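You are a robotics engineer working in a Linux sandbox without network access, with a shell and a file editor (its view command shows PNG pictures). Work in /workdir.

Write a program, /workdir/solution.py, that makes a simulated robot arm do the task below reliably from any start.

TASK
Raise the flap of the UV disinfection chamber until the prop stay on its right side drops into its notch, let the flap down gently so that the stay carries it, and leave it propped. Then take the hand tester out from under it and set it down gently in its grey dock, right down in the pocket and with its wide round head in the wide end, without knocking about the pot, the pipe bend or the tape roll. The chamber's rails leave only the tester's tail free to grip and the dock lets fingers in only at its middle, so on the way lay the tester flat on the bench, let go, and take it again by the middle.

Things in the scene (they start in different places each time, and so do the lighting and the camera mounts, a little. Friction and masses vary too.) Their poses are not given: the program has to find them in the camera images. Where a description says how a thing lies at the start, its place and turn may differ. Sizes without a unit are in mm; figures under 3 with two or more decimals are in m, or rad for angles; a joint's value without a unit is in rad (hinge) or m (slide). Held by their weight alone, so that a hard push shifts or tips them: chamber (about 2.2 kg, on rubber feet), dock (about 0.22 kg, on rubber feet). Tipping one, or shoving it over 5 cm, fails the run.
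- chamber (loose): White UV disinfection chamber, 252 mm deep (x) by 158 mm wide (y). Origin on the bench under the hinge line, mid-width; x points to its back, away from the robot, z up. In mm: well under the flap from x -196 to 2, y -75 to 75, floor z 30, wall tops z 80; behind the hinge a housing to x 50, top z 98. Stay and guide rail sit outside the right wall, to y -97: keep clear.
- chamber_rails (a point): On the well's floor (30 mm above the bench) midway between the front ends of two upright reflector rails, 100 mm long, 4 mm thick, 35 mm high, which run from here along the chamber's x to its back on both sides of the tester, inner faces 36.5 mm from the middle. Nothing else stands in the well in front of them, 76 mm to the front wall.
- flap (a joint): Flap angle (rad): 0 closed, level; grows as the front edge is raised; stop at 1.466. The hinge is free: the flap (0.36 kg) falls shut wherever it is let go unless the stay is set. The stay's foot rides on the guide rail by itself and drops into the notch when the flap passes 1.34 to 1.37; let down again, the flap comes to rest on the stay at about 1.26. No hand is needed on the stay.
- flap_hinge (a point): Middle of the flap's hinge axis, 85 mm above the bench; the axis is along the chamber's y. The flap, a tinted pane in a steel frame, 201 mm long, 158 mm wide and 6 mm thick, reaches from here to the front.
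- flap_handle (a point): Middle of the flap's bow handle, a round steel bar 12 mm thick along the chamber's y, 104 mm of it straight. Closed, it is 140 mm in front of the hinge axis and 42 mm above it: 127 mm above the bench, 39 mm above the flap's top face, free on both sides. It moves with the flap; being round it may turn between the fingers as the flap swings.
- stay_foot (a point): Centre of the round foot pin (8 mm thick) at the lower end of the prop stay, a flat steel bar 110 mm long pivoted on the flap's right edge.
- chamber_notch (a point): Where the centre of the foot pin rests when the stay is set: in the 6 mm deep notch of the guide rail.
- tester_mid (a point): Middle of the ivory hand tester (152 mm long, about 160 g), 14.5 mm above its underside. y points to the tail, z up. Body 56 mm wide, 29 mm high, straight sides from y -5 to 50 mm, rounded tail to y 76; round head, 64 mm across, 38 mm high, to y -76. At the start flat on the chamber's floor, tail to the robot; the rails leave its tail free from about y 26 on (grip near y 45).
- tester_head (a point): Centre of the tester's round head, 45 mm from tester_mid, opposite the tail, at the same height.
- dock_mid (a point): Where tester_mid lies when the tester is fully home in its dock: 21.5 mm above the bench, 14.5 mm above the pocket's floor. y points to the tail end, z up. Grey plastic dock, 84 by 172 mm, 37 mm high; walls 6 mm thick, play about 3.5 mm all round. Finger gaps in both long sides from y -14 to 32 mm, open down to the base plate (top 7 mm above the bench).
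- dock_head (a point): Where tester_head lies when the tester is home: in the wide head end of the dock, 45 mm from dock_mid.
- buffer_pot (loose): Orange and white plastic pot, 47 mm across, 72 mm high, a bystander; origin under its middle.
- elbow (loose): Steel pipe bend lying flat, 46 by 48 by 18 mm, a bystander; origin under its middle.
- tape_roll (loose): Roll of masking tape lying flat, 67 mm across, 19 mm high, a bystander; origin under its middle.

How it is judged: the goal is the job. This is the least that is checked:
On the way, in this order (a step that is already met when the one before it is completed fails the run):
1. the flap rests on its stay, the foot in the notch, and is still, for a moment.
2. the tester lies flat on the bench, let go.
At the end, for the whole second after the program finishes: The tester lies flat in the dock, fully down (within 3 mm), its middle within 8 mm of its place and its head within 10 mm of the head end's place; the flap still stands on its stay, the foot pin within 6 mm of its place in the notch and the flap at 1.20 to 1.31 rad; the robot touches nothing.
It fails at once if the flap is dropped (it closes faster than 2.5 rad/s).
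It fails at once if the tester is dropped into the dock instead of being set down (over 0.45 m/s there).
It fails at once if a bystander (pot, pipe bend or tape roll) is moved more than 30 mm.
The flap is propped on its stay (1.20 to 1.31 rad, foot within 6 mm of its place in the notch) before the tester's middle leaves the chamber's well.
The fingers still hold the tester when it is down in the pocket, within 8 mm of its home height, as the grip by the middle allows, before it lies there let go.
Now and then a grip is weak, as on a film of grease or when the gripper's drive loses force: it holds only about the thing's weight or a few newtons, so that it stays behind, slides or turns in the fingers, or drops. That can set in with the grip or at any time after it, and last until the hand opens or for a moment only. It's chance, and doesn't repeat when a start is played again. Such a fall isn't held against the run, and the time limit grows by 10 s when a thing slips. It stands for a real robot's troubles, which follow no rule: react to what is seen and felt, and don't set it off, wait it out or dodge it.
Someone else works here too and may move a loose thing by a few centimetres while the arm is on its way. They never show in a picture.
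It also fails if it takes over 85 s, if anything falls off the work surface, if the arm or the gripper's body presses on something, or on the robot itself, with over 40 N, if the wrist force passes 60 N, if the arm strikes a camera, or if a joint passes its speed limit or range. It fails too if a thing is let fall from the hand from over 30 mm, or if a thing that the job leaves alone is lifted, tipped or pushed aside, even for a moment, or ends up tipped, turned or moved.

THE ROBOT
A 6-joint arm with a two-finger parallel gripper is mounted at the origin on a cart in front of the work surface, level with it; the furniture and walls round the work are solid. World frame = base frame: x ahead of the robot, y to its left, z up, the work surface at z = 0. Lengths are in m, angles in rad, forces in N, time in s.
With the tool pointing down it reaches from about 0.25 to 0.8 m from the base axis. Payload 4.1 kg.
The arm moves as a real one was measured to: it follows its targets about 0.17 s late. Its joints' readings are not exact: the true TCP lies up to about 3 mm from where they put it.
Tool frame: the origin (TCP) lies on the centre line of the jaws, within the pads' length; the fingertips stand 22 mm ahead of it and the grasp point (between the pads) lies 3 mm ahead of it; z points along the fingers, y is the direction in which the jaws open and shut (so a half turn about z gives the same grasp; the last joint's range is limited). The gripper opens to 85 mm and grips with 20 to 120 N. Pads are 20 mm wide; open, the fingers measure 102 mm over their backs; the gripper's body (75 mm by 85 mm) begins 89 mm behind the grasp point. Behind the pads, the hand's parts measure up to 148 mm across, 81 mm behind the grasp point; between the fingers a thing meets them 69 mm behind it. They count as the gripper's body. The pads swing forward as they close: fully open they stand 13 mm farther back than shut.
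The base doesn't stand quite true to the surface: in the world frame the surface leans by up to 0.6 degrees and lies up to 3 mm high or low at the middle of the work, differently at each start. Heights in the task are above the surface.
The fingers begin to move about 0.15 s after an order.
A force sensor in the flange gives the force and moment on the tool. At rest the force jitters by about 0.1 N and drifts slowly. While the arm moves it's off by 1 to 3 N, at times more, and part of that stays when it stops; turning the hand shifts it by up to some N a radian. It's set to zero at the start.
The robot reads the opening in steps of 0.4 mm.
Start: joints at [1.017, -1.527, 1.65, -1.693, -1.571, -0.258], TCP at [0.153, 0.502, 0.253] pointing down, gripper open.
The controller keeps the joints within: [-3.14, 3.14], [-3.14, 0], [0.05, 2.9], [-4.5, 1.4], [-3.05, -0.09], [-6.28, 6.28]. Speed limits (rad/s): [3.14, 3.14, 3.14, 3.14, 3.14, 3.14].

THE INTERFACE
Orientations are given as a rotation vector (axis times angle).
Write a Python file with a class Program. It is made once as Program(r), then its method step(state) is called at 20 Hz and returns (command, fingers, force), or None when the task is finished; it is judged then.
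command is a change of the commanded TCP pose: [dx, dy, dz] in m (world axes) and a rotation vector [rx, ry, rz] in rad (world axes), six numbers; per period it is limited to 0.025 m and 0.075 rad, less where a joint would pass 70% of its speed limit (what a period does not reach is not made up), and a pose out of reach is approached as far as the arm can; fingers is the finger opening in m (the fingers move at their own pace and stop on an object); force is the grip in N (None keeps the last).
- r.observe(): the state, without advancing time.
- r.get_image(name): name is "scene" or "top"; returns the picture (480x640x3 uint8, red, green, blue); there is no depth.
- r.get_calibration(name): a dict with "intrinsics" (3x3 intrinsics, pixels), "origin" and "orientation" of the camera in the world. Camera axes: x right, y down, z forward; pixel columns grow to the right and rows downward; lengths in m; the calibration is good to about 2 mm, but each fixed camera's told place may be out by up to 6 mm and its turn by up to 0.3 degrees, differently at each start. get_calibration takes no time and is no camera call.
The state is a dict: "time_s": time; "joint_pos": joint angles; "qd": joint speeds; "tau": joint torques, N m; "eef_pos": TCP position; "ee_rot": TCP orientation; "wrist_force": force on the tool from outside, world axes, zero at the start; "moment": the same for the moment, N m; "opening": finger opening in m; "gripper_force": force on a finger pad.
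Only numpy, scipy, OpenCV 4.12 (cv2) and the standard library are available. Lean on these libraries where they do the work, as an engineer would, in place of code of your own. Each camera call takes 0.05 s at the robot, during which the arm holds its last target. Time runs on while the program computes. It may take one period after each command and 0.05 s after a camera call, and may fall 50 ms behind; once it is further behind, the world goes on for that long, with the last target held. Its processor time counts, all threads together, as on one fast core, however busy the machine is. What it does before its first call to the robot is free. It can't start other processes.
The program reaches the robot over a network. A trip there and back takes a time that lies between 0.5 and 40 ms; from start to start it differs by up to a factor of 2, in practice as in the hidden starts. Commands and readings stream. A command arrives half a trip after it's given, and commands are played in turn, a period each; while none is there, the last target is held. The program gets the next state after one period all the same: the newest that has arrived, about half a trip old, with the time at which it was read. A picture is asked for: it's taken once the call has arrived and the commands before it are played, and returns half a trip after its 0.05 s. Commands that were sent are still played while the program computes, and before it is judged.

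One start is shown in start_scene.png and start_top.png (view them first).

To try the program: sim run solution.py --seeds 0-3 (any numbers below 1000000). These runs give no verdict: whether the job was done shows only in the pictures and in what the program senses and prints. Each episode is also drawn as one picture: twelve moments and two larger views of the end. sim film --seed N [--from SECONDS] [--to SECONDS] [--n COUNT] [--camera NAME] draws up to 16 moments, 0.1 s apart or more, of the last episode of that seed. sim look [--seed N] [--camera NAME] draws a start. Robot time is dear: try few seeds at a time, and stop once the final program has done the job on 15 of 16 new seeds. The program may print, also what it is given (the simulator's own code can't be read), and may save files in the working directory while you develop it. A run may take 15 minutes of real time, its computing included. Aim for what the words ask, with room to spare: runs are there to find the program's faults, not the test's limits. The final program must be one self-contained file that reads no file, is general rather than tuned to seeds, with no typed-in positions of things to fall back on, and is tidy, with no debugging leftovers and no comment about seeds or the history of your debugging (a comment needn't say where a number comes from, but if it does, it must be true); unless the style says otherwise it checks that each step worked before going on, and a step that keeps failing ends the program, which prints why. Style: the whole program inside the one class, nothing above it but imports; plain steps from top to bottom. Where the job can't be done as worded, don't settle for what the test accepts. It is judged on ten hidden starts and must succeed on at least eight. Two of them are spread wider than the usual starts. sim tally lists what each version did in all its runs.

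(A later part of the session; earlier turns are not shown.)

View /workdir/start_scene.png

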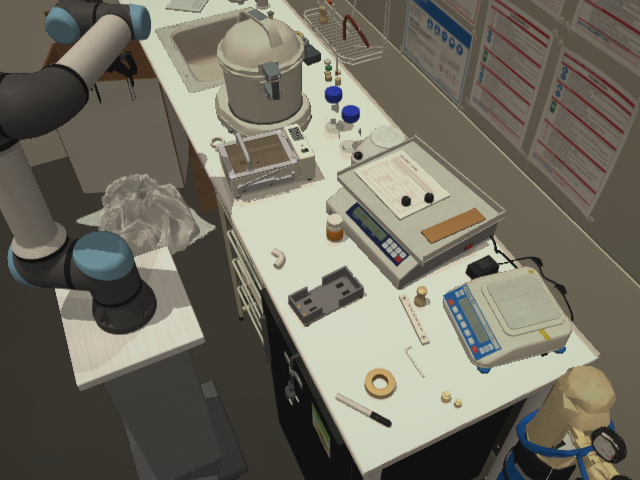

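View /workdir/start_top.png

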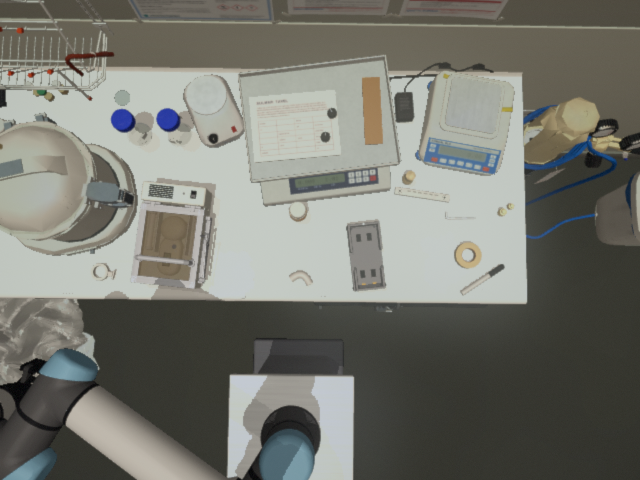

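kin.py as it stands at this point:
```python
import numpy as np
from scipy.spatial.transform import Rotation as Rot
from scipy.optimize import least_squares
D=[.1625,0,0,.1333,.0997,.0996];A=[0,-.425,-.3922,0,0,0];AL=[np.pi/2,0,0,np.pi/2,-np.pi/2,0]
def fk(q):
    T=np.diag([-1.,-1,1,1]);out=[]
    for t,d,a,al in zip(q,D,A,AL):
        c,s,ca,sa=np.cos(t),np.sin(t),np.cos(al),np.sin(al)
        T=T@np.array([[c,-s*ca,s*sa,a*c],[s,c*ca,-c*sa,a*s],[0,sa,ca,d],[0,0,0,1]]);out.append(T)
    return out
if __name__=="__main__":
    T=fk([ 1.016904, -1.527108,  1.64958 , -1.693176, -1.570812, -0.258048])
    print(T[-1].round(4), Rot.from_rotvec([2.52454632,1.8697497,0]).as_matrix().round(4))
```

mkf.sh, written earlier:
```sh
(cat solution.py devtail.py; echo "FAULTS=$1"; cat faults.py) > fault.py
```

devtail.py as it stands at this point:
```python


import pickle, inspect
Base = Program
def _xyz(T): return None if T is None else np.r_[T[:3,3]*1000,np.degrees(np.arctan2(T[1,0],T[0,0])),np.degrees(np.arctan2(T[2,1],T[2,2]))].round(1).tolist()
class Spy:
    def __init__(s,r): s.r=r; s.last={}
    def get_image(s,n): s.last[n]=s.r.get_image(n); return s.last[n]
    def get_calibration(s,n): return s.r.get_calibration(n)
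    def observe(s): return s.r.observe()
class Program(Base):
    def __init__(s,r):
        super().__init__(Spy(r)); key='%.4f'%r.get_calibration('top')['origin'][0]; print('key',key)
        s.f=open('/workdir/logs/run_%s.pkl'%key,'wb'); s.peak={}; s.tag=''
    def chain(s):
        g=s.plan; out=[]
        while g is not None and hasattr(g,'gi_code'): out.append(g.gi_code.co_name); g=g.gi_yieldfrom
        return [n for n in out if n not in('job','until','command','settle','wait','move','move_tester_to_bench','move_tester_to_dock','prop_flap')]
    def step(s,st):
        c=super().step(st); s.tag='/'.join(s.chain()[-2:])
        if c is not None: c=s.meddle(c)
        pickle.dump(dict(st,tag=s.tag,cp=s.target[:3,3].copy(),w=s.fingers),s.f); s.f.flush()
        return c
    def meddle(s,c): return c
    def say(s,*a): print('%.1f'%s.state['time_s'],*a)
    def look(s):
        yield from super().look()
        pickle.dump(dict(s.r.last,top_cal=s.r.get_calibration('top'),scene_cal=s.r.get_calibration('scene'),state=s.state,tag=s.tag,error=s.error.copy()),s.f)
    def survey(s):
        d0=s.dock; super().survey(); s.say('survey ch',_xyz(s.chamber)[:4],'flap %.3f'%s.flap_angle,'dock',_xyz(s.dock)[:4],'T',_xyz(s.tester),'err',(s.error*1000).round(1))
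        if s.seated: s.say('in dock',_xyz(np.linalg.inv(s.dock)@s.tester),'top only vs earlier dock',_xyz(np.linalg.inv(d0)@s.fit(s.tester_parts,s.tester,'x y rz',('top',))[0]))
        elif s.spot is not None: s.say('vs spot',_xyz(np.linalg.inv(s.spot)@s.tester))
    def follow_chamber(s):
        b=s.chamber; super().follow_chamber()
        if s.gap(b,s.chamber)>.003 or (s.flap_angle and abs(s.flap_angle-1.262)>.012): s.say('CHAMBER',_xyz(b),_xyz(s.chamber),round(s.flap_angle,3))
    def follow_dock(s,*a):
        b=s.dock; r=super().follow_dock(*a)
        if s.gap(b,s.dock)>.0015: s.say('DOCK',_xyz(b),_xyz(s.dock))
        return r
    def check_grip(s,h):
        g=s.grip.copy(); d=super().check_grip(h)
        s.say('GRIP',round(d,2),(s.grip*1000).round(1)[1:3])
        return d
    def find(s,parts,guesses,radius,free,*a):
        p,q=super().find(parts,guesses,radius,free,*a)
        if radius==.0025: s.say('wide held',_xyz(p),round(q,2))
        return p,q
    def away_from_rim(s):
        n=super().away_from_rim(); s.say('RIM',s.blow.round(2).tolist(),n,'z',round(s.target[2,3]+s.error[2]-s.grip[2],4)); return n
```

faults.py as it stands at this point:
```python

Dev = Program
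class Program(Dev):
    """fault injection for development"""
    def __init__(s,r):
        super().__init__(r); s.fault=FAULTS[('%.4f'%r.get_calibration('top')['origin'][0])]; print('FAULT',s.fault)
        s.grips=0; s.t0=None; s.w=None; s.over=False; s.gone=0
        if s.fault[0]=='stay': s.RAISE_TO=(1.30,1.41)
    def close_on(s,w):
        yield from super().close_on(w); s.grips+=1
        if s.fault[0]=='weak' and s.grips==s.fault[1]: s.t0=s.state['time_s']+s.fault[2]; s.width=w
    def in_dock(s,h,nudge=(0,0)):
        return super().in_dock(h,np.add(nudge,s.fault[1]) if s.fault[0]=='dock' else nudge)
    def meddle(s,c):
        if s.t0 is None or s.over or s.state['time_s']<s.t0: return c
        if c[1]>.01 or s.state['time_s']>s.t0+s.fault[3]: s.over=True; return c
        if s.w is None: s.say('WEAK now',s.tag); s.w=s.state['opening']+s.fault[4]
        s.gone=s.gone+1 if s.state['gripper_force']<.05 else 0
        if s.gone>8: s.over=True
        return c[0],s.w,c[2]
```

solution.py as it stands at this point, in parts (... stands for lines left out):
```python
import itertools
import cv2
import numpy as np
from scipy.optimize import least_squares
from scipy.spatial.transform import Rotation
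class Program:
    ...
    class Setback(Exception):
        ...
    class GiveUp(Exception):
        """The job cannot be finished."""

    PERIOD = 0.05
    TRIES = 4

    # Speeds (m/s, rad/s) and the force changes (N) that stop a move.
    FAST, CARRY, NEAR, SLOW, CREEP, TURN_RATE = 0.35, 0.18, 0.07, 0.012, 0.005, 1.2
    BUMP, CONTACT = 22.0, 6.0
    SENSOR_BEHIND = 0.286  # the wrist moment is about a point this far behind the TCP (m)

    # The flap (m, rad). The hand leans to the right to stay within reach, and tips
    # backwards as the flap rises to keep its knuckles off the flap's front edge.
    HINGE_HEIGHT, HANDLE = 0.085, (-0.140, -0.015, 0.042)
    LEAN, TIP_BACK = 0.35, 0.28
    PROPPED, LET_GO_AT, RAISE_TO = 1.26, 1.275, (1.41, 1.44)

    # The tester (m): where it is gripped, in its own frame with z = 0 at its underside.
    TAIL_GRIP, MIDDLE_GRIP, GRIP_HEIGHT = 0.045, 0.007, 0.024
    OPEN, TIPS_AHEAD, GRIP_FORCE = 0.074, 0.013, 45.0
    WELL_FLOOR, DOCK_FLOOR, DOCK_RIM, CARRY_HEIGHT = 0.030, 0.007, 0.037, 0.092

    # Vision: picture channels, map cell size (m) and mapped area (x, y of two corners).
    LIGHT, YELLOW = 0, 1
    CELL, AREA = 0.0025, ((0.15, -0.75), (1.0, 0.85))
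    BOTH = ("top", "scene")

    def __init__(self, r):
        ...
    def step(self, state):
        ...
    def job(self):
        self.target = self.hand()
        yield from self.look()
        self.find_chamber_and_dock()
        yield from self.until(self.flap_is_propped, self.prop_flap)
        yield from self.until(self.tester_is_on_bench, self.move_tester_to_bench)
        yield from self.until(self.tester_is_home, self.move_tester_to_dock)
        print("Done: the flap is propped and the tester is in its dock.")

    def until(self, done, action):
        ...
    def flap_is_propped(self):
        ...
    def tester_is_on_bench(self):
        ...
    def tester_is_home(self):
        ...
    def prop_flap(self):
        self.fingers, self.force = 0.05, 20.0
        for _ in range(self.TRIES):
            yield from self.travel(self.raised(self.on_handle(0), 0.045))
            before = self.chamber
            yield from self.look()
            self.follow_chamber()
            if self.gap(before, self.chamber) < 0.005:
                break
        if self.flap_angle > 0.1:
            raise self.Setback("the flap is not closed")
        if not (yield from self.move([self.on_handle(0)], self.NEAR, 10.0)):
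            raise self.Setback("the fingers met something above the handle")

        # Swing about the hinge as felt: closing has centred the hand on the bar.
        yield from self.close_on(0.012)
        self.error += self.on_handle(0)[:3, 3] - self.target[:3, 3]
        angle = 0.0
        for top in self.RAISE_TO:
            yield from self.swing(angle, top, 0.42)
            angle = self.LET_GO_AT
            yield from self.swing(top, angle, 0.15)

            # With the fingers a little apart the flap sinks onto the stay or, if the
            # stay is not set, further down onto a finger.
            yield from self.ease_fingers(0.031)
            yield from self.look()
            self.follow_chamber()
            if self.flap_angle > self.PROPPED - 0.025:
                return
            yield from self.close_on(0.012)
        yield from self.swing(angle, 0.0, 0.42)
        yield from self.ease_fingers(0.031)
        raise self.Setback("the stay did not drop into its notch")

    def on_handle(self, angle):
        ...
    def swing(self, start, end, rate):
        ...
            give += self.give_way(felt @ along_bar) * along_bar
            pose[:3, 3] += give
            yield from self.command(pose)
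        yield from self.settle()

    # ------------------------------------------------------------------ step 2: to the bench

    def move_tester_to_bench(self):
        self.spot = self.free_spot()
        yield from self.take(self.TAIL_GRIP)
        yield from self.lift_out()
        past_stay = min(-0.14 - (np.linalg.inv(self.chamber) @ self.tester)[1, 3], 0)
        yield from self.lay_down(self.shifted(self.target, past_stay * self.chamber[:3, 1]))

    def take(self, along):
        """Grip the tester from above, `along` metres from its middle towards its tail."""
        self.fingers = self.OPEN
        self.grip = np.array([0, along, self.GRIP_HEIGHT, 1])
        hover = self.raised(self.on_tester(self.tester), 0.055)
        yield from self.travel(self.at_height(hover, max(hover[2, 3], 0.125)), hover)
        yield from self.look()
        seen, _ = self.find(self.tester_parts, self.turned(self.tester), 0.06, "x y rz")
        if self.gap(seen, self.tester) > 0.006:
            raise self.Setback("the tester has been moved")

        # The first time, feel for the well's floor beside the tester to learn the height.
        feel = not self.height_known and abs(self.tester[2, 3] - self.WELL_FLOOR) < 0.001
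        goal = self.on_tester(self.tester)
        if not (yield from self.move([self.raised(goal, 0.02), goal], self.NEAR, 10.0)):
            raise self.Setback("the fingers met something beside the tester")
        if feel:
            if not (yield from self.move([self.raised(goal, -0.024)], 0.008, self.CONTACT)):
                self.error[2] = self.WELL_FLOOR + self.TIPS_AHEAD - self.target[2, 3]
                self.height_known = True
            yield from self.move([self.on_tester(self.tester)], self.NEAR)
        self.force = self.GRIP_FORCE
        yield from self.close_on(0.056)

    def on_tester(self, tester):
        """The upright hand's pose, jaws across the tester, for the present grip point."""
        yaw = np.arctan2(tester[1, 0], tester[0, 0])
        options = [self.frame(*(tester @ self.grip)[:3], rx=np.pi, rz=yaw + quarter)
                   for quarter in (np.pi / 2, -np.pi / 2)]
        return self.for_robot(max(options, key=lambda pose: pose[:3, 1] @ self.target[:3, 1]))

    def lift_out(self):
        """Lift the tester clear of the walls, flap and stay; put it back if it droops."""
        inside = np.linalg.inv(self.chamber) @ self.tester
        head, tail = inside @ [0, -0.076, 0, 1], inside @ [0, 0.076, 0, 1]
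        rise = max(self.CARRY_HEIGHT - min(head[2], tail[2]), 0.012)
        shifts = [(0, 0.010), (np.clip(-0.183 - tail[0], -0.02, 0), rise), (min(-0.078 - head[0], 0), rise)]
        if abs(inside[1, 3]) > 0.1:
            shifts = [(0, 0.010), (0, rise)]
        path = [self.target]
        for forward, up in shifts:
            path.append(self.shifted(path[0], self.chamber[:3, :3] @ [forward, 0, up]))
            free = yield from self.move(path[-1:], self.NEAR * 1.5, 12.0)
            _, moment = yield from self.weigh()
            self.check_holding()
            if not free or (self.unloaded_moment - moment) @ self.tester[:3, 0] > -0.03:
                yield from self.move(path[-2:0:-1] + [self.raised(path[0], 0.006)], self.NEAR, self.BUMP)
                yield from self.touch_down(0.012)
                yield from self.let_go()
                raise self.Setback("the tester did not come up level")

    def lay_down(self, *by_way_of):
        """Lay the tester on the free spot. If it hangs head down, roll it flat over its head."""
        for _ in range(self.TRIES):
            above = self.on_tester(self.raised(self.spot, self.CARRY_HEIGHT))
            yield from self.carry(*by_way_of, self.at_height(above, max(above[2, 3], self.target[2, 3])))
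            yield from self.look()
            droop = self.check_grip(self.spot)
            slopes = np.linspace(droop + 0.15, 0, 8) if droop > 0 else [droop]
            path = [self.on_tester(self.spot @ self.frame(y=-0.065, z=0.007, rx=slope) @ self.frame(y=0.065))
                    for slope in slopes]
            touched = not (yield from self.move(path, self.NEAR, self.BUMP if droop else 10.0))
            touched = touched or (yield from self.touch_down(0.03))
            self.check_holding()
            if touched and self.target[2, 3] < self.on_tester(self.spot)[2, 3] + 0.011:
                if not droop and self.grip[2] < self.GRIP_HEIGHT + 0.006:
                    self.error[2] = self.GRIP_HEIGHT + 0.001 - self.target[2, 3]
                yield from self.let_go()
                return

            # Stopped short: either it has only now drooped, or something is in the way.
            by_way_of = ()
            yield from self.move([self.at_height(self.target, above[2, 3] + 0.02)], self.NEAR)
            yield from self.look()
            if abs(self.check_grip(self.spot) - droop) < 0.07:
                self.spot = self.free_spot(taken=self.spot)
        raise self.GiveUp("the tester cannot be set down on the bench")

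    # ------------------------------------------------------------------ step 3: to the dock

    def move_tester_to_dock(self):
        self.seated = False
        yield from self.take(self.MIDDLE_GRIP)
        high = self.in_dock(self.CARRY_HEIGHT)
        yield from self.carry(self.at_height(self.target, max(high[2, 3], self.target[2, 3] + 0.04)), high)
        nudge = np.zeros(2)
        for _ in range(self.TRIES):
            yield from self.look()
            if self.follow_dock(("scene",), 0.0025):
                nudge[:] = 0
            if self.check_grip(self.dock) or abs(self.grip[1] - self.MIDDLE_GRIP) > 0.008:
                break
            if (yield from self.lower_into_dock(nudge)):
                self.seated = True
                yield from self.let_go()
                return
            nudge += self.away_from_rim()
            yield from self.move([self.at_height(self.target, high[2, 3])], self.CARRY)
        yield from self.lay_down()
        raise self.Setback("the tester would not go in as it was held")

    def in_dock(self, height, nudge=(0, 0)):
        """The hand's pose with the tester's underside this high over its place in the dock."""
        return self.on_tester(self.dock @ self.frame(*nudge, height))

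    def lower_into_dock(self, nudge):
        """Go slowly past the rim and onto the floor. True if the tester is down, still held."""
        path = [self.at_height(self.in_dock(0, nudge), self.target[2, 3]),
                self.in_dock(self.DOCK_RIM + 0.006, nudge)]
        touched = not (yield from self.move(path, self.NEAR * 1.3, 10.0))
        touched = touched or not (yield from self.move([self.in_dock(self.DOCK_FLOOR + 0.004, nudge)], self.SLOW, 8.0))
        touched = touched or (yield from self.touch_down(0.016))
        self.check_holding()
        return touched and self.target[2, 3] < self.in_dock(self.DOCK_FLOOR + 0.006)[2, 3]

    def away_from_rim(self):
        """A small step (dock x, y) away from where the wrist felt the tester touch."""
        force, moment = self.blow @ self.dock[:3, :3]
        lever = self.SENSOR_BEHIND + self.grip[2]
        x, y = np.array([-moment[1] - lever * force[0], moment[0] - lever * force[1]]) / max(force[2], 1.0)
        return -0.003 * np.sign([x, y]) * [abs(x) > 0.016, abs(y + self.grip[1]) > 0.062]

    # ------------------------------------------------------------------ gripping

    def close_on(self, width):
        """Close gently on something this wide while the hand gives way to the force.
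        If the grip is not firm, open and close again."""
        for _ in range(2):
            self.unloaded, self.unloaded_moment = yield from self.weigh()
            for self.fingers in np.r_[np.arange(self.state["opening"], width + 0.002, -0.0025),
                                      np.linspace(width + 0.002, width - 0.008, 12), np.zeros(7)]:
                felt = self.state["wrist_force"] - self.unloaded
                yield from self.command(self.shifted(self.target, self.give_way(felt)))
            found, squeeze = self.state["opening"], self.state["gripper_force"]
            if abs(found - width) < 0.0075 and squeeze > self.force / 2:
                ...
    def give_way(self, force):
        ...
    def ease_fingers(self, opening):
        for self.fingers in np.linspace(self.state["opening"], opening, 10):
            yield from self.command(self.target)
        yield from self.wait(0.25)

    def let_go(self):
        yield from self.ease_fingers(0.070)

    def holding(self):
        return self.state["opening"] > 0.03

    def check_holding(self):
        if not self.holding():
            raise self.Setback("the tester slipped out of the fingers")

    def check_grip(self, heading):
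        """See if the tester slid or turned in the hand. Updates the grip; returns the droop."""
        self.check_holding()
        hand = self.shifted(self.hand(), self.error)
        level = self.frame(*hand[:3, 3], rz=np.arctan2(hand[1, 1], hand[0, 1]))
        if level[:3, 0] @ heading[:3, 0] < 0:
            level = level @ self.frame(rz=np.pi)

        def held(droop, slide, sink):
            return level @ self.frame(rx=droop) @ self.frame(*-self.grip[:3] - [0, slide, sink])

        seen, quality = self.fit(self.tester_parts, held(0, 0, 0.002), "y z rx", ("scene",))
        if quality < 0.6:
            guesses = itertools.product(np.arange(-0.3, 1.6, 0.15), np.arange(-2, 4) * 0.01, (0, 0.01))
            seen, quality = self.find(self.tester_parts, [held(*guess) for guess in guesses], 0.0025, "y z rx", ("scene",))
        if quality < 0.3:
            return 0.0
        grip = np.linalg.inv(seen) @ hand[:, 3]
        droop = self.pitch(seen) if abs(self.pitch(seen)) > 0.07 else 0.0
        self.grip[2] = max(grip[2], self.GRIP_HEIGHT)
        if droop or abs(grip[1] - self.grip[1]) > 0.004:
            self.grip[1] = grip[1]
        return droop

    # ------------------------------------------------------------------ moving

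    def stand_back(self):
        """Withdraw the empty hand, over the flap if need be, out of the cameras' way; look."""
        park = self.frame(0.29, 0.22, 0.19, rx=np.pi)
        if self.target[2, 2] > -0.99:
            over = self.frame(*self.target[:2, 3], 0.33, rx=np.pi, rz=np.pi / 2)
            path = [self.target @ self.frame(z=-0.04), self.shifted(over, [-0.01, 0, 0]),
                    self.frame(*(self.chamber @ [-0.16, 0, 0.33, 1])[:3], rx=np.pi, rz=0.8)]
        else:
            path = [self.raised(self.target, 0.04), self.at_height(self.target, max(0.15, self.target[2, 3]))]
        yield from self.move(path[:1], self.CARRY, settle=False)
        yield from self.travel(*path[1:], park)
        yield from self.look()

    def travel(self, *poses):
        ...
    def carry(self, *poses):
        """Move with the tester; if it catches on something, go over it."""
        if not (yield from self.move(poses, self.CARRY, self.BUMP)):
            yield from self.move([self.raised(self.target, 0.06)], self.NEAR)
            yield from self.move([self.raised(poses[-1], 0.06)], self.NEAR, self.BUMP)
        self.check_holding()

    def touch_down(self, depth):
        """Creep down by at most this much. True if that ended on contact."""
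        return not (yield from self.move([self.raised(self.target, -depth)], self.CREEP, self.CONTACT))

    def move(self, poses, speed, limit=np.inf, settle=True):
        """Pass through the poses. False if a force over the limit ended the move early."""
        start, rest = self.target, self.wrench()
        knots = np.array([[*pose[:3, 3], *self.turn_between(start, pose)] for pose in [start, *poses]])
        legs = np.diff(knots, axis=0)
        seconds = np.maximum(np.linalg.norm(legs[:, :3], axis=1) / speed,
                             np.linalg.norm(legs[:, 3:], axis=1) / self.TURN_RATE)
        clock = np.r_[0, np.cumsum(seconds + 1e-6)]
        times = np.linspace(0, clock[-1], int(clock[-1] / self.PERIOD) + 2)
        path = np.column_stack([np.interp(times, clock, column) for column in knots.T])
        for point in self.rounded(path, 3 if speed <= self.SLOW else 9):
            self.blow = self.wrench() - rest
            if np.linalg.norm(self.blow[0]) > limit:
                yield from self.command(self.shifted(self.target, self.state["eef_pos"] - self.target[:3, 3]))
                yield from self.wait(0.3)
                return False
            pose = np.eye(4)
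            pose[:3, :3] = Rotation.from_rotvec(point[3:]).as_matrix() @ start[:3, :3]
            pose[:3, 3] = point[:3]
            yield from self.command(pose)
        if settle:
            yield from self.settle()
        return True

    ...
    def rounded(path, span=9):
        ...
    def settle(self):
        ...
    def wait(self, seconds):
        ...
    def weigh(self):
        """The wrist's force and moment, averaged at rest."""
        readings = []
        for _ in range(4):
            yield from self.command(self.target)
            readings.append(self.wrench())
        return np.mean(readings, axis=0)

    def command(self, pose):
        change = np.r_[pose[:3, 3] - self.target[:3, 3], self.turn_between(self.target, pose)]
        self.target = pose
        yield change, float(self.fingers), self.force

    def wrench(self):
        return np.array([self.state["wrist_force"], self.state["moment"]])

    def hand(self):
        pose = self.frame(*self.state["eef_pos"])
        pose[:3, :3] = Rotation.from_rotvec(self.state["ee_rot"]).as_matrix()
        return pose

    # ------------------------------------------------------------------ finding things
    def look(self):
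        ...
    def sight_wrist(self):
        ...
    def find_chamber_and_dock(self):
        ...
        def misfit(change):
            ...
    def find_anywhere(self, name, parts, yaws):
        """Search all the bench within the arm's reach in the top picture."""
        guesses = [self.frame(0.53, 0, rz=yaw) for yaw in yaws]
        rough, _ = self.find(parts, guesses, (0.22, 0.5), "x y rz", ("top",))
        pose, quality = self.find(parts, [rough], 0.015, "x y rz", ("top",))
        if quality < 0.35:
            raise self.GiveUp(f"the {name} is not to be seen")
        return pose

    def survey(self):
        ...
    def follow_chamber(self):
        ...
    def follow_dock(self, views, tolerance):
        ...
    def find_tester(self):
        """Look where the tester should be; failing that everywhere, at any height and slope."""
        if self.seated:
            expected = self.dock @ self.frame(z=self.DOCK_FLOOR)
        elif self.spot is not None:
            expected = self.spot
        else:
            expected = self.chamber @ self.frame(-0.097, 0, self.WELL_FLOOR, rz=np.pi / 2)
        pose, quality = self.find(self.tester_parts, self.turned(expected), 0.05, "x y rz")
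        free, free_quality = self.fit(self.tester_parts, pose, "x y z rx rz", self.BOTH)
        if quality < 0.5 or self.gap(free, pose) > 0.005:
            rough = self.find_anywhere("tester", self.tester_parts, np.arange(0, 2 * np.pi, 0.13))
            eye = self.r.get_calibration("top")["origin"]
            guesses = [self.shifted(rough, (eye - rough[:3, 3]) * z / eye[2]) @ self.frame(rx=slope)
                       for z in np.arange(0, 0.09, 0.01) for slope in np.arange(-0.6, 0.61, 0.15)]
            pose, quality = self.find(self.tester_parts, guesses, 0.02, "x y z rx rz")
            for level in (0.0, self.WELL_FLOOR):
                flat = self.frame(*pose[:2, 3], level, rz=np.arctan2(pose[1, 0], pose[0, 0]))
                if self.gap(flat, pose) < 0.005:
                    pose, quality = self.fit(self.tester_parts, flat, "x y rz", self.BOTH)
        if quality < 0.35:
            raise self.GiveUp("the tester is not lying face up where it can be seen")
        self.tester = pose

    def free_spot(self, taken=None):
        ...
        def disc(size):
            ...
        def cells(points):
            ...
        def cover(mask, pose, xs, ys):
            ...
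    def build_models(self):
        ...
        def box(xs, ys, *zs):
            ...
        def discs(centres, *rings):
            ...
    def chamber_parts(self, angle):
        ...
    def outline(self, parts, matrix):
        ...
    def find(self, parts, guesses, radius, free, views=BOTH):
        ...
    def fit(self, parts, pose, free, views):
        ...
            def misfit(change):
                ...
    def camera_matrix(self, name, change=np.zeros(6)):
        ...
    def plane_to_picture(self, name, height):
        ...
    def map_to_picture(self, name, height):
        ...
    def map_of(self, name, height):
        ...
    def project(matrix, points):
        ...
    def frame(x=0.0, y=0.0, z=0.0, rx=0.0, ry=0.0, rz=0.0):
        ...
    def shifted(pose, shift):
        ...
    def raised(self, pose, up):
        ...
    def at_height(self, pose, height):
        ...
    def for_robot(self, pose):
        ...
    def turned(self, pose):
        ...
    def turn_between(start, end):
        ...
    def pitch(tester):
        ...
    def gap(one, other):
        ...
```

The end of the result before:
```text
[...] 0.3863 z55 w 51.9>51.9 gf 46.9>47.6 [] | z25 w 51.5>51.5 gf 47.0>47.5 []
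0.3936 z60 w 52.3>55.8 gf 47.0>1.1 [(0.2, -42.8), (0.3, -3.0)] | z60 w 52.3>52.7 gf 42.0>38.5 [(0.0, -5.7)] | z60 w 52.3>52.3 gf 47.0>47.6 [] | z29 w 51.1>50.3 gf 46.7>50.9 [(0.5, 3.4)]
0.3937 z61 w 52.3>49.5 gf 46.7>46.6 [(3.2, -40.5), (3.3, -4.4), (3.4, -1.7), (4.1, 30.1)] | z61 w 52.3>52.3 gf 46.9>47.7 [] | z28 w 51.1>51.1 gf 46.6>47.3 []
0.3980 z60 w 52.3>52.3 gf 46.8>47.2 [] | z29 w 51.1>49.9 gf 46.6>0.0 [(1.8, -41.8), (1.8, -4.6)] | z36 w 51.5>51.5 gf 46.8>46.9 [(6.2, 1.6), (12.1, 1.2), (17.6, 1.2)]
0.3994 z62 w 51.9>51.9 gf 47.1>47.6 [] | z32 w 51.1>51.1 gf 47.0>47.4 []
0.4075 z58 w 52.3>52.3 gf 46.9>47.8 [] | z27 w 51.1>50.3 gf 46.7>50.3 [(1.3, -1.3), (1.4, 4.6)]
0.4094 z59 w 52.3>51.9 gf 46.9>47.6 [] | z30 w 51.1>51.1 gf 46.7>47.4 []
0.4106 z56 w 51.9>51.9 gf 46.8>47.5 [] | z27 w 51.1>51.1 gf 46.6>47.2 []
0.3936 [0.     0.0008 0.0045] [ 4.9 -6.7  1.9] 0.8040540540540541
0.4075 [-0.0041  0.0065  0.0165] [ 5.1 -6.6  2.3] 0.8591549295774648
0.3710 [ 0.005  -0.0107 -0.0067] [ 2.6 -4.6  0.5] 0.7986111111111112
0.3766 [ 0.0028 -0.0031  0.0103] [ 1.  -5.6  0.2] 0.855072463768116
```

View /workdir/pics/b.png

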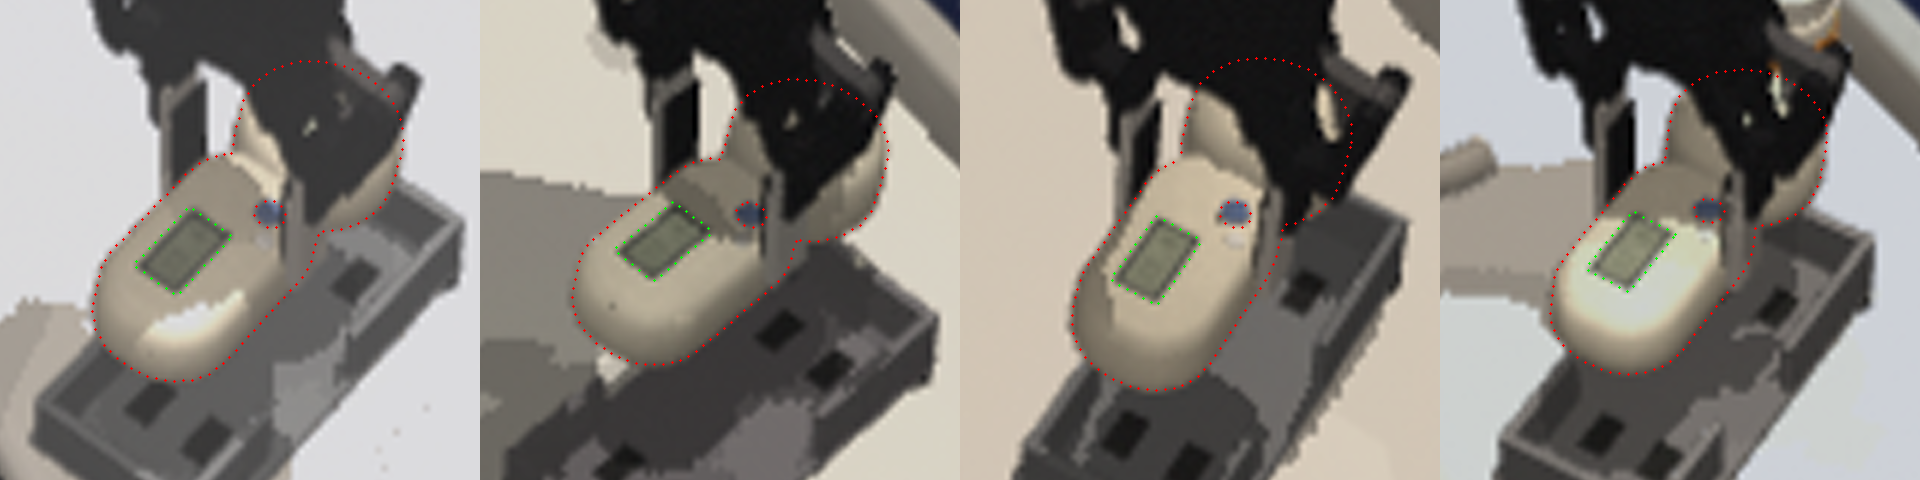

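```bash
cd /workdir; python3 - <<'E'
s=open('solution.py').read()
def between(a,b,new):
    global s
    i=s.index(a); j=s.index(b,i); s=s[:i]+new+s[j:]
def rep(a,b):
    global s
    assert a in s,a
    s=s.replace(a,b)
rep("0.35, 0.18, 0.07, 0.012, 0.005, 1.2","0.35, 0.18, 0.07, 0.011, 0.005, 1.2")
rep("    BUMP, CONTACT = 22.0, 6.0\n    SENSOR_BEHIND = 0.286  # the wrist moment is about a point this far behind the TCP (m)\n","    BUMP, CONTACT = 22.0, 8.0\n")
rep("0.045, 0.007, 0.024","0.045, 0.010, 0.024")
rep("0.074, 0.013, 45.0","0.074, 0.013, 30.0\n    MAX_TILT = 0.3  # a tester turned in the fingers by up to this (rad) is levelled by the hand")
between('    def move_tester_to_bench(','    # ------------------------------------------------------------------ gripping','''    def move_tester_to_bench(self):
        self.spot = self.free_spot()
        inside = np.linalg.inv(self.chamber) @ self.tester
        clear_of_rails = np.clip(inside[0, 3] - self.RAILS_FRONT + 0.016, self.TAIL_GRIP, 0.06)
        yield from self.take(clear_of_rails if abs(inside[1, 3]) < 0.08 else self.TAIL_GRIP)
        yield from self.lift_out()
        past_stay = min(-0.14 - inside[1, 3], 0) * self.chamber[:3, 1]
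        yield from self.lay_down(self.shifted(self.target, past_stay))

    def take(self, along):
        """Grip the tester from above, `along` metres from its middle towards its tail."""
        self.fingers, self.force = self.OPEN, self.GRIP_FORCE
        self.grip = np.array([0, along, self.GRIP_HEIGHT])
        self.jaws = self.frame(rx=np.pi, rz=np.copysign(np.pi / 2, self.tester[:3, 0] @ self.target[:3, 1]))
        slope = self.pitch(self.tester)
        hover = self.raised(self.on_tester(self.tester, slope), 0.055)
        yield from self.travel(self.at_height(hover, max(hover[2, 3], 0.125)), hover)
        yield from self.look()
        seen, _ = self.find(self.tester_parts, self.turned(self.tester), 0.06, "x y rz")
        if self.gap(seen, self.tester) > 0.006:
            raise self.Setback("the tester has been moved")

        # A tester that has fallen may lie against other things, so go down to it slowly.
        goal = self.on_tester(self.tester, slope)
        yield from self.move([self.raised(goal, 0.045)], self.NEAR, settle=False)
        if not (yield from self.move([goal], self.SLOW if self.astray else self.NEAR, 10.0)):
            raise self.Setback("the fingers met something beside the tester")

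        # The first time, feel for the well's floor beside the tester to learn its height.
        if not self.height_known:
            self.height_known = True
            if (yield from self.touch_down(0.024, 0.007)):
                self.error[2] = self.WELL_FLOOR + self.TIPS_AHEAD - self.target[2, 3]
            yield from self.move([self.on_tester(self.tester, slope)], self.NEAR)
        yield from self.close_on(self.TESTER_WIDTH)

    def on_tester(self, tester, droop=0.0):
        """The hand's pose for a tester at this pose that is turned head down in it by `droop`."""
        return self.for_robot(tester @ self.frame(*self.grip, rx=-droop) @ self.jaws)

    def lift_out(self):
        """Lift the tester clear of the walls, flap and stay; put it back if it droops."""
        inside = np.linalg.inv(self.chamber) @ self.tester
        head, tail = inside @ [0, -0.076, 0, 1], inside @ [0, 0.076, 0, 1]
        rise = max(self.CARRY_HEIGHT - min(head[2], tail[2]), 0.01)
        stages = [(0, 0.01), (0, rise)]
        if abs(inside[1, 3]) < 0.1:
            stages[1:] = (np.clip(-0.183 - tail[0], -0.02, 0), rise), (min(-0.078 - head[0], 0), rise)
        path = [self.target]
        for along, up in stages:
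            path.append(self.shifted(path[0], self.chamber[:3, :3] @ [along, 0, up]))
            free = yield from self.move(path[-1:], self.NEAR * 1.5, 12.0)
            _, moment = yield from self.weigh()
            self.check_holding()

            # Held level by its tail, the tester's weight shows as a moment about the jaws.
            if not free or (moment - self.unloaded_moment) @ self.tester[:3, 0] < 0.03:
                way_back = path[-2:1:-1] + [self.raised(path[0], min(up, 0.025))]
                yield from self.move(way_back, self.NEAR, self.BUMP)
                yield from self.touch_down(0.03, 0.008)
                yield from self.let_go()
                raise self.Setback("the tester did not come up level")

    def lay_down(self, *by_way_of):
        """Lay the tester on the free spot. If it hangs head down, roll it flat over its head."""
        for _ in range(self.TRIES):
            above = self.on_tester(self.raised(self.spot, self.CARRY_HEIGHT))
            yield from self.carry(*by_way_of, self.at_height(above, max(above[2, 3], self.target[2, 3])))
            yield from self.look()
            droop = self.check_grip()
            if droop > self.MAX_TILT:
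                over_head = self.spot @ self.frame(y=-0.065, z=0.012)
                path = [self.on_tester(over_head @ self.frame(rx=slope) @ self.frame(y=0.065), slope)
                        for slope in np.linspace(droop + 0.15, 0, 8)]
            else:
                path = [self.on_tester(self.raised(self.spot, height), max(droop, -2 * self.MAX_TILT))
                        for height in (0.07, 0.008)]
            touched = not (yield from self.move(path, self.NEAR, self.BUMP if droop else 10.0))
            touched = touched or (yield from self.touch_down(0.03))
            self.check_holding()
            if touched and self.target[2, 3] < self.on_tester(self.spot)[2, 3] + 0.015:
                if not droop and self.grip[2] < self.GRIP_HEIGHT + 0.006:
                    self.error[2] = self.GRIP_HEIGHT + 0.001 - self.target[2, 3]
                yield from self.let_go()
                return

            # Stopped short: either it has only now turned, or something is in the way.
            by_way_of = ()
            yield from self.move([self.at_height(self.target, above[2, 3] + 0.02)], self.NEAR)
            yield from self.look()
            if abs(self.check_grip() - droop) < 0.05:
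                self.spot = self.free_spot(taken=self.spot)
        raise self.GiveUp("the tester cannot be set down on the bench")

    # ------------------------------------------------------------------ step 3: to the dock

    def move_tester_to_dock(self):
        self.seated = False
        yield from self.take(self.MIDDLE_GRIP)

        # Over the dock the tester is held side on to the scene camera, for a last look at both.
        sight = self.dock[:3, 3] - self.r.get_calibration("scene")["origin"]
        sight *= np.sign(sight @ self.dock[:3, 0])
        side_on = self.frame(*self.dock[:2, 3], self.CARRY_HEIGHT, rz=np.arctan2(sight[1], sight[0]))
        hover = self.on_tester(side_on)
        nudge, last_droop = 0.0, None
        for _ in range(self.TRIES):
            yield from self.carry(self.at_height(self.target, max(hover[2, 3], self.target[2, 3] + 0.03)), hover)
            yield from self.look()
            dock_moved = self.follow_dock(("scene",), 0.0025)
            droop = self.check_grip()
            if abs(droop) > self.MAX_TILT or abs(self.grip[1] - self.MIDDLE_GRIP) > 0.008:
                break

            # If the last try tipped the tester, the end that is now higher caught the rim.
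            if last_droop is not None and not dock_moved and abs(droop - last_droop) > 0.05:
                nudge += np.copysign(0.003, last_droop - droop)
            last_droop = droop
            if (yield from self.lower_into_dock(nudge, droop)):
                self.seated = True
                yield from self.let_go()
                return
        yield from self.lay_down(self.at_height(self.target, hover[2, 3]))
        raise self.Setback("the tester would not go in as it was held")

    def lower_into_dock(self, nudge, droop):
        """Go slowly past the rim and onto the floor. True if the tester is down, still held."""
        def at(height):
            return self.on_tester(self.dock @ self.frame(0, nudge, height), droop)

        yield from self.move([at(self.CARRY_HEIGHT - 0.005), at(self.DOCK_RIM + 0.006)], self.NEAR * 1.4, 10.0)
        touched = not (yield from self.move([at(self.DOCK_FLOOR + 0.003)], self.SLOW, self.CONTACT))
        touched = touched or (yield from self.touch_down(0.016))
        self.check_holding()
        return touched and self.target[2, 3] < at(self.DOCK_FLOOR + 0.005)[2, 3]

''')
rep('''        yield from self.move([at(self.CARRY_HEIGHT - 0.005), at(self.DOCK_RIM + 0.006)], self.NEAR * 1.4, 10.0)
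        touched = not (yield from self.move([at(self.DOCK_FLOOR + 0.003)], self.SLOW, self.CONTACT))
''','''        yield from self.carry(at(self.CARRY_HEIGHT - 0.01))
        touched = not (yield from self.move([at(self.DOCK_RIM + 0.006)], self.NEAR * 1.4, 10.0))
        touched = touched or not (yield from self.move([at(self.DOCK_FLOOR + 0.003)], self.SLOW, self.CONTACT))
''')
rep("self.close_on(0.012)","self.close_on(self.BAR_WIDTH)")
rep("    HINGE_HEIGHT, HANDLE = 0.085, (-0.140, -0.015, 0.042)","    HINGE_HEIGHT, HANDLE, BAR_WIDTH = 0.085, (-0.140, -0.015, 0.042), 0.012")
rep("    WELL_FLOOR, DOCK_FLOOR,","    TESTER_WIDTH, RAILS_FRONT = 0.056, -0.120\n    WELL_FLOOR, DOCK_FLOOR,")
between('    def holding(self):','    # ------------------------------------------------------------------ moving','''    def check_holding(self):
        if self.state["opening"] < 0.03 or self.state["gripper_force"] < 0.2:
            raise self.Setback("the tester slipped out of the fingers")

    def check_grip(self):
        """See how the tester sits in the hand. Updates the grip point; returns the droop."""
        self.check_holding()
        level = self.shifted(self.hand(), self.error) @ np.linalg.inv(self.jaws)

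        def held(droop, slide, sink):
            return level @ self.frame(rx=droop) @ self.frame(*-self.grip - [0, slide, sink])

        seen, quality = self.fit(self.tester_parts, held(0, 0, 0.002), "y z rx", ("scene",))
        if quality < 0.6:
            slips = itertools.product(np.arange(-0.6, 1.6, 0.15), np.arange(-2, 4) * 0.01, (0, 0.01))
            seen, quality = self.find(self.tester_parts, [held(*slip) for slip in slips], 0.0025, "y z rx", ("scene",))
        if quality < 0.3:
            return 0.0
        hand = np.linalg.inv(seen) @ level
        self.grip[1:] = hand[1, 3], max(hand[2, 3], self.GRIP_HEIGHT)
        return -self.pitch(hand) if abs(self.pitch(hand)) > 0.045 else 0.0

''')
between('        if self.target[2, 2] > -0.99:','        yield from self.look()\n\n    def travel','''        over_flap = self.target[2, 3] > 0.2
        yield from self.move([self.target @ self.frame(z=-0.04)], self.CARRY, settle=False)
        if over_flap:
            yield from self.travel(self.frame(self.target[0, 3] - 0.02, self.target[1, 3], 0.33, rx=np.pi, rz=np.pi / 2),
                                   self.frame(*(self.chamber @ [-0.16, 0, 0.33, 1])[:3], rx=np.pi, rz=0.8), park)
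        else:
            yield from self.travel(self.at_height(self.target, max(0.15, self.target[2, 3])), park)
''')
rep('''    def touch_down(self, depth):''','''    def touch_down(self, depth, speed=CREEP):''')
rep("-depth)], self.CREEP, self.CONTACT)","-depth)], speed, self.CONTACT)")
rep('start, rest = self.target, self.wrench()','start, rest = self.target, self.state["wrist_force"]')
rep('''            self.blow = self.wrench() - rest
            if np.linalg.norm(self.blow[0]) > limit:
''','''            if np.linalg.norm(self.state["wrist_force"] - rest) > limit:
''')
rep('readings.append(self.wrench())','readings.append((self.state["wrist_force"], self.state["moment"]))')
between('    def wrench(self):','    def hand(self):','')
rep('''        if quality < 0.35:
            raise self.GiveUp("the tester is not lying face up where it can be seen")
        self.tester = pose
''','''        _, face_quality = self.fit(self.tester_parts[2:], pose, "x y", ("top",))
        if quality < 0.35 or face_quality < 0.4:
            raise self.GiveUp("the tester is not lying face up where it can be seen")
        self.tester, self.astray = pose, self.gap(pose, expected) > 0.02
''')
rep("free, free_quality =","free, _ =")
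open('solution.py','w').write(s)
s=open('devtail.py').read()
rep("def check_grip(s,h):","def check_grip(s):"); rep("super().check_grip(h)","super().check_grip()")
s=s[:s.index("    def away_from_rim")]+'''    def lower_into_dock(s,n,d):
        r=yield from super().lower_into_dock(n,d); s.say('lowered',r,'nudge',n,'z %.1f'%((s.target[2,3]+s.error[2]-s.grip[2]-.007)*1000)); return r
'''
open('devtail.py','w').write(s)
s=open('faults.py').read()
between("    def in_dock","    def meddle","""    def lower_into_dock(s,n,d):
        return (yield from super().lower_into_dock(n+(s.fault[1] if s.fault[0]=='dock' else 0),d))
""")
open('faults.py','w').write(s)
E
cat > t22.py <<'E'
from kin import *
import solution
P=solution.Program; p=P.__new__(P); p.error=np.zeros(3)
def ik(T,q0):
    def f(q):
        F=fk(q)[-1]; Rt=F[:3,:3]@np.array([[0,1,0],[-1,0,0],[0,0,1.]])
        return np.r_[F[:3,3]+.1864*F[:3,2]-T[:3,3],0.3*Rot.from_matrix(Rt@T[:3,:3].T).as_rotvec()]
    s=least_squares(f,q0); return s.x,np.abs(s.fun).max()
for hx,hy,yaw in ((.66,.28,0),(.68,.31,.25),(.68,.31,-.25),(.70,.30,0),(.70,.32,-.3),(.72,.30,0)):
    p.chamber=p.frame(hx,hy,rz=yaw); b=p.on_handle(1.275)@p.frame(z=-.046); out=[]
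    for T in (p.on_handle(1.41),b,p.frame(b[0,3]-.02,b[1,3],.33,rx=np.pi,rz=np.pi/2)):
        q,e=ik(T,[.2,-1,1,-1.5,-1.57,-1]); out.append((round(q[2],2),round(e*1000,1)))
    print(hx,hy,yaw,np.array(out).tolist())
E
python3 t22.py
sh mkf.sh "{'0.3936':('weak',2,2.2,.25,.0022),'0.3937':('weak',2,4.6,.2,.0022),'0.3980':('weak',3,1.5,.12,.0021),'0.3707':('dock',-.006)}"; sim run fault.py --seeds 6,7,10,12 | grep -v -e key -e "vs spot" -e drawn
```

```text
0.66 0.28 0 [[0.8, 0.0], [0.72, 0.0], [0.88, 0.0]]
0.68 0.31 0.25 [[0.29, 0.0], [-0.0, 2.1], [0.67, 0.0]]
0.68 0.31 -0.25 [[0.89, 0.0], [0.84, 0.0], [0.77, 0.0]]
0.7 0.3 0 [[0.51, 0.0], [0.39, 0.0], [0.63, 0.0]]
0.7 0.32 -0.3 [[0.82, 0.0], [0.77, 0.0], [0.65, 0.0]]
0.72 0.3 0 [[0.29, 0.0], [0.0, 0.8], [0.5, 0.0]]
seed 6: ran (93.41 s, 5.55 s of it while the program computed)
  peaks (forces smoothed over 0.04 s; joint_speed as a share of its limit): {'wrist_N': 21.24, 'joint_speed': 0.42}
  printed:
    FAULT ('weak', 2, 2.2, 0.25, 0.0022)
    17.1 survey ch [581.6, 244.2, 0.0, 1.6] flap 1.268 dock [447.0, -282.6, 0.0, 114.4] T [485.0, 241.3, 30.0, 92.4, 0.0] err [-0.6 -2.1 -0.1]
    26.9 WEAK now lift_out
    move_tester_to_bench: the tester did not come up level
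    36.9 survey ch [581.7, 244.3, 0.0, 1.6] flap 1.268 dock [447.0, -282.6, 0.0, 114.4] T [485.6, 242.3, 30.0, 94.9, 0.0] err [-0.8 -2.  -4.8]
    53.0 GRIP 0.0 [46.3 24.9]
    60.9 survey ch [581.7, 244.3, 0.0, 1.6] flap 1.268 dock [447.0, -282.6, 0.0, 114.3] T [467.2, -122.5, 0.0, 90.2, 0.0] err [-0.9 -2.2 -3.4]
    move_tester_to_dock: the tester slipped out of the fingers
    72.0 survey ch [581.7, 244.2, 0.0, 1.7] flap 1.268 dock [446.9, -282.7, 0.0, 114.3] T [456.8, -126.3, 0.0, 89.8, 0.0] err [-0.9 -2.  -3.4]
    80.3 GRIP 0.0 [11.8 26.6]
    87.6 lowered True nudge 0.0 z -1.6
    91.6 survey ch [581.7, 244.2, 0.0, 1.6] flap 1.268 dock [446.3, -283.1, 0.0, 114.4] T [445.9, -285.3, 7.0, 115.1, 0.0] err [-1.  -2.1 -3.4]
    91.6 in dock [-1.9, 1.3, 7.0, 0.7, 0.0] top only vs earlier dock [-2.5, 2.1, 7.0, 0.7, 0.0]
    Done: the flap is propped and the tester is in its dock.
seed 7: ran (57.28 s, 3.49 s of it while the program computed)
  peaks (forces smoothed over 0.04 s; joint_speed as a share of its limit): {'wrist_N': 30.43, 'joint_speed': 0.5}
  printed:
    FAULT ('weak', 2, 4.6, 0.2, 0.0022)
    17.5 survey ch [621.9, 242.9, 0.0, 0.9] flap 1.254 dock [473.7, -214.8, 0.0, 115.9] T [523.3, 242.0, 30.0, 93.6, 0.0] err [-0.6 -2.  -1.1]
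    29.9 WEAK now lay_down/carry
    move_tester_to_bench: the tester slipped out of the fingers
    33.0 survey ch [622.0, 243.0, 0.0, 1.0] flap 1.254 dock [473.7, -214.9, 0.0, 115.9] T [424.1, 66.8, 0.0, 121.3, 0.0] err [-0.8 -1.9 -5.5]
    44.5 GRIP 0.0 [ 9.8 24. ]
    51.6 lowered True nudge 0.0 z -0.7
    55.5 survey ch [622.1, 242.8, 0.0, 1.0] flap 1.256 dock [473.4, -215.2, 0.0, 116.0] T [474.8, -215.9, 7.0, 116.9, 0.0] err [-0.8 -1.9 -5.5]
    55.5 in dock [-1.3, -1.0, 7.0, 0.8, 0.0] top only vs earlier dock [-1.8, -0.2, 7.0, 0.5, 0.0]
    Done: the flap is propped and the tester is in its dock.
seed 10: ran (94.62 s, 6.98 s of it while the program computed)
  peaks (forces smoothed over 0.04 s; joint_speed as a share of its limit): {'wrist_N': 20.24, 'joint_speed': 0.43}
  printed:
    FAULT ('weak', 3, 1.5, 0.12, 0.0021)
    17.5 survey ch [601.8, 259.3, 0.0, -3.8] flap 1.270 dock [490.7, -148.2, 0.0, 78.7] T [501.7, 263.3, 30.0, 88.3, 0.0] err [ 1.  -0.1 -0.1]
    move_tester_to_bench: the tester slipped out of the fingers
    30.9 survey ch [601.8, 259.3, 0.0, -3.9] flap 1.270 dock [490.7, -148.2, 0.0, 78.7] T [487.9, 265.0, 30.0, 94.6, 0.0] err [ 1.  -0.1 -4.6]
    44.1 WEAK now lift_out
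    move_tester_to_bench: the tester did not come up level
    52.1 survey ch [601.8, 259.2, 0.0, -3.8] flap 1.270 dock [490.7, -148.2, 0.0, 78.7] T [485.4, 265.0, 30.0, 92.0, 0.0] err [ 0.9 -0.1 -4.6]
    67.2 GRIP 0.0 [44.7 24. ]
    74.5 survey ch [601.9, 259.3, 0.0, -3.9] flap 1.270 dock [490.7, -148.2, 0.0, 78.7] T [451.1, 70.9, 0.0, 88.3, 0.0] err [ 0.9 -0.2 -3.1]
    82.7 GRIP 0.0 [ 9.2 24. ]
    89.1 lowered True nudge 0.0 z 0.3
    92.8 survey ch [601.9, 259.3, 0.0, -3.9] flap 1.270 dock [490.1, -148.6, 0.0, 78.7] T [491.1, -146.6, 7.0, 78.9, 0.0] err [ 0.9 -0.3 -3.1]
    92.8 in dock [2.1, -0.6, 7.0, 0.2, 0.0] top only vs earlier dock [1.5, 0.2, 7.0, -0.1, 0.0]
    Done: the flap is propped and the tester is in its dock.
seed 12: ran (66.43 s, 3.46 s of it while the program computed)
  peaks (forces smoothed over 0.04 s; joint_speed as a share of its limit): {'wrist_N': 21.73, 'joint_speed': 0.44}
  printed:
    FAULT ('dock', -0.006)
    17.3 survey ch [583.2, 292.4, 0.0, -0.3] flap 1.255 dock [480.4, -94.7, 0.0, 93.1] T [484.0, 289.5, 30.0, 89.8, 0.0] err [ 0.8  2.7 -0.6]
    33.4 GRIP 0.0 [43.9 24.2]
    40.2 survey ch [583.3, 292.4, 0.0, -0.3] flap 1.256 dock [480.4, -94.8, 0.0, 93.1] T [453.1, 110.9, 0.0, 92.1, 0.0] err [ 0.8  2.4 -0.8]
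    48.2 GRIP 0.0 [ 8.1 28.1]
    53.1 lowered False nudge -0.006 z 13.1
    54.5 GRIP -0.24 [ 4.9 27.6]
    61.1 lowered True nudge -0.003 z 1.4
    64.7 survey ch [583.3, 292.4, 0.0, -0.3] flap 1.255 dock [479.9, -94.5, 0.0, 93.5] T [483.3, -93.0, 7.0, 94.9, 0.0] err [ 0.8  2.4 -0.8]
    64.7 in dock [1.4, -3.5, 7.0, 1.4, 0.0] top only vs earlier dock [1.3, -2.7, 7.0, 1.4, 0.0]
    Done: the flap is propped and the tester is in its dock.
4 run
```

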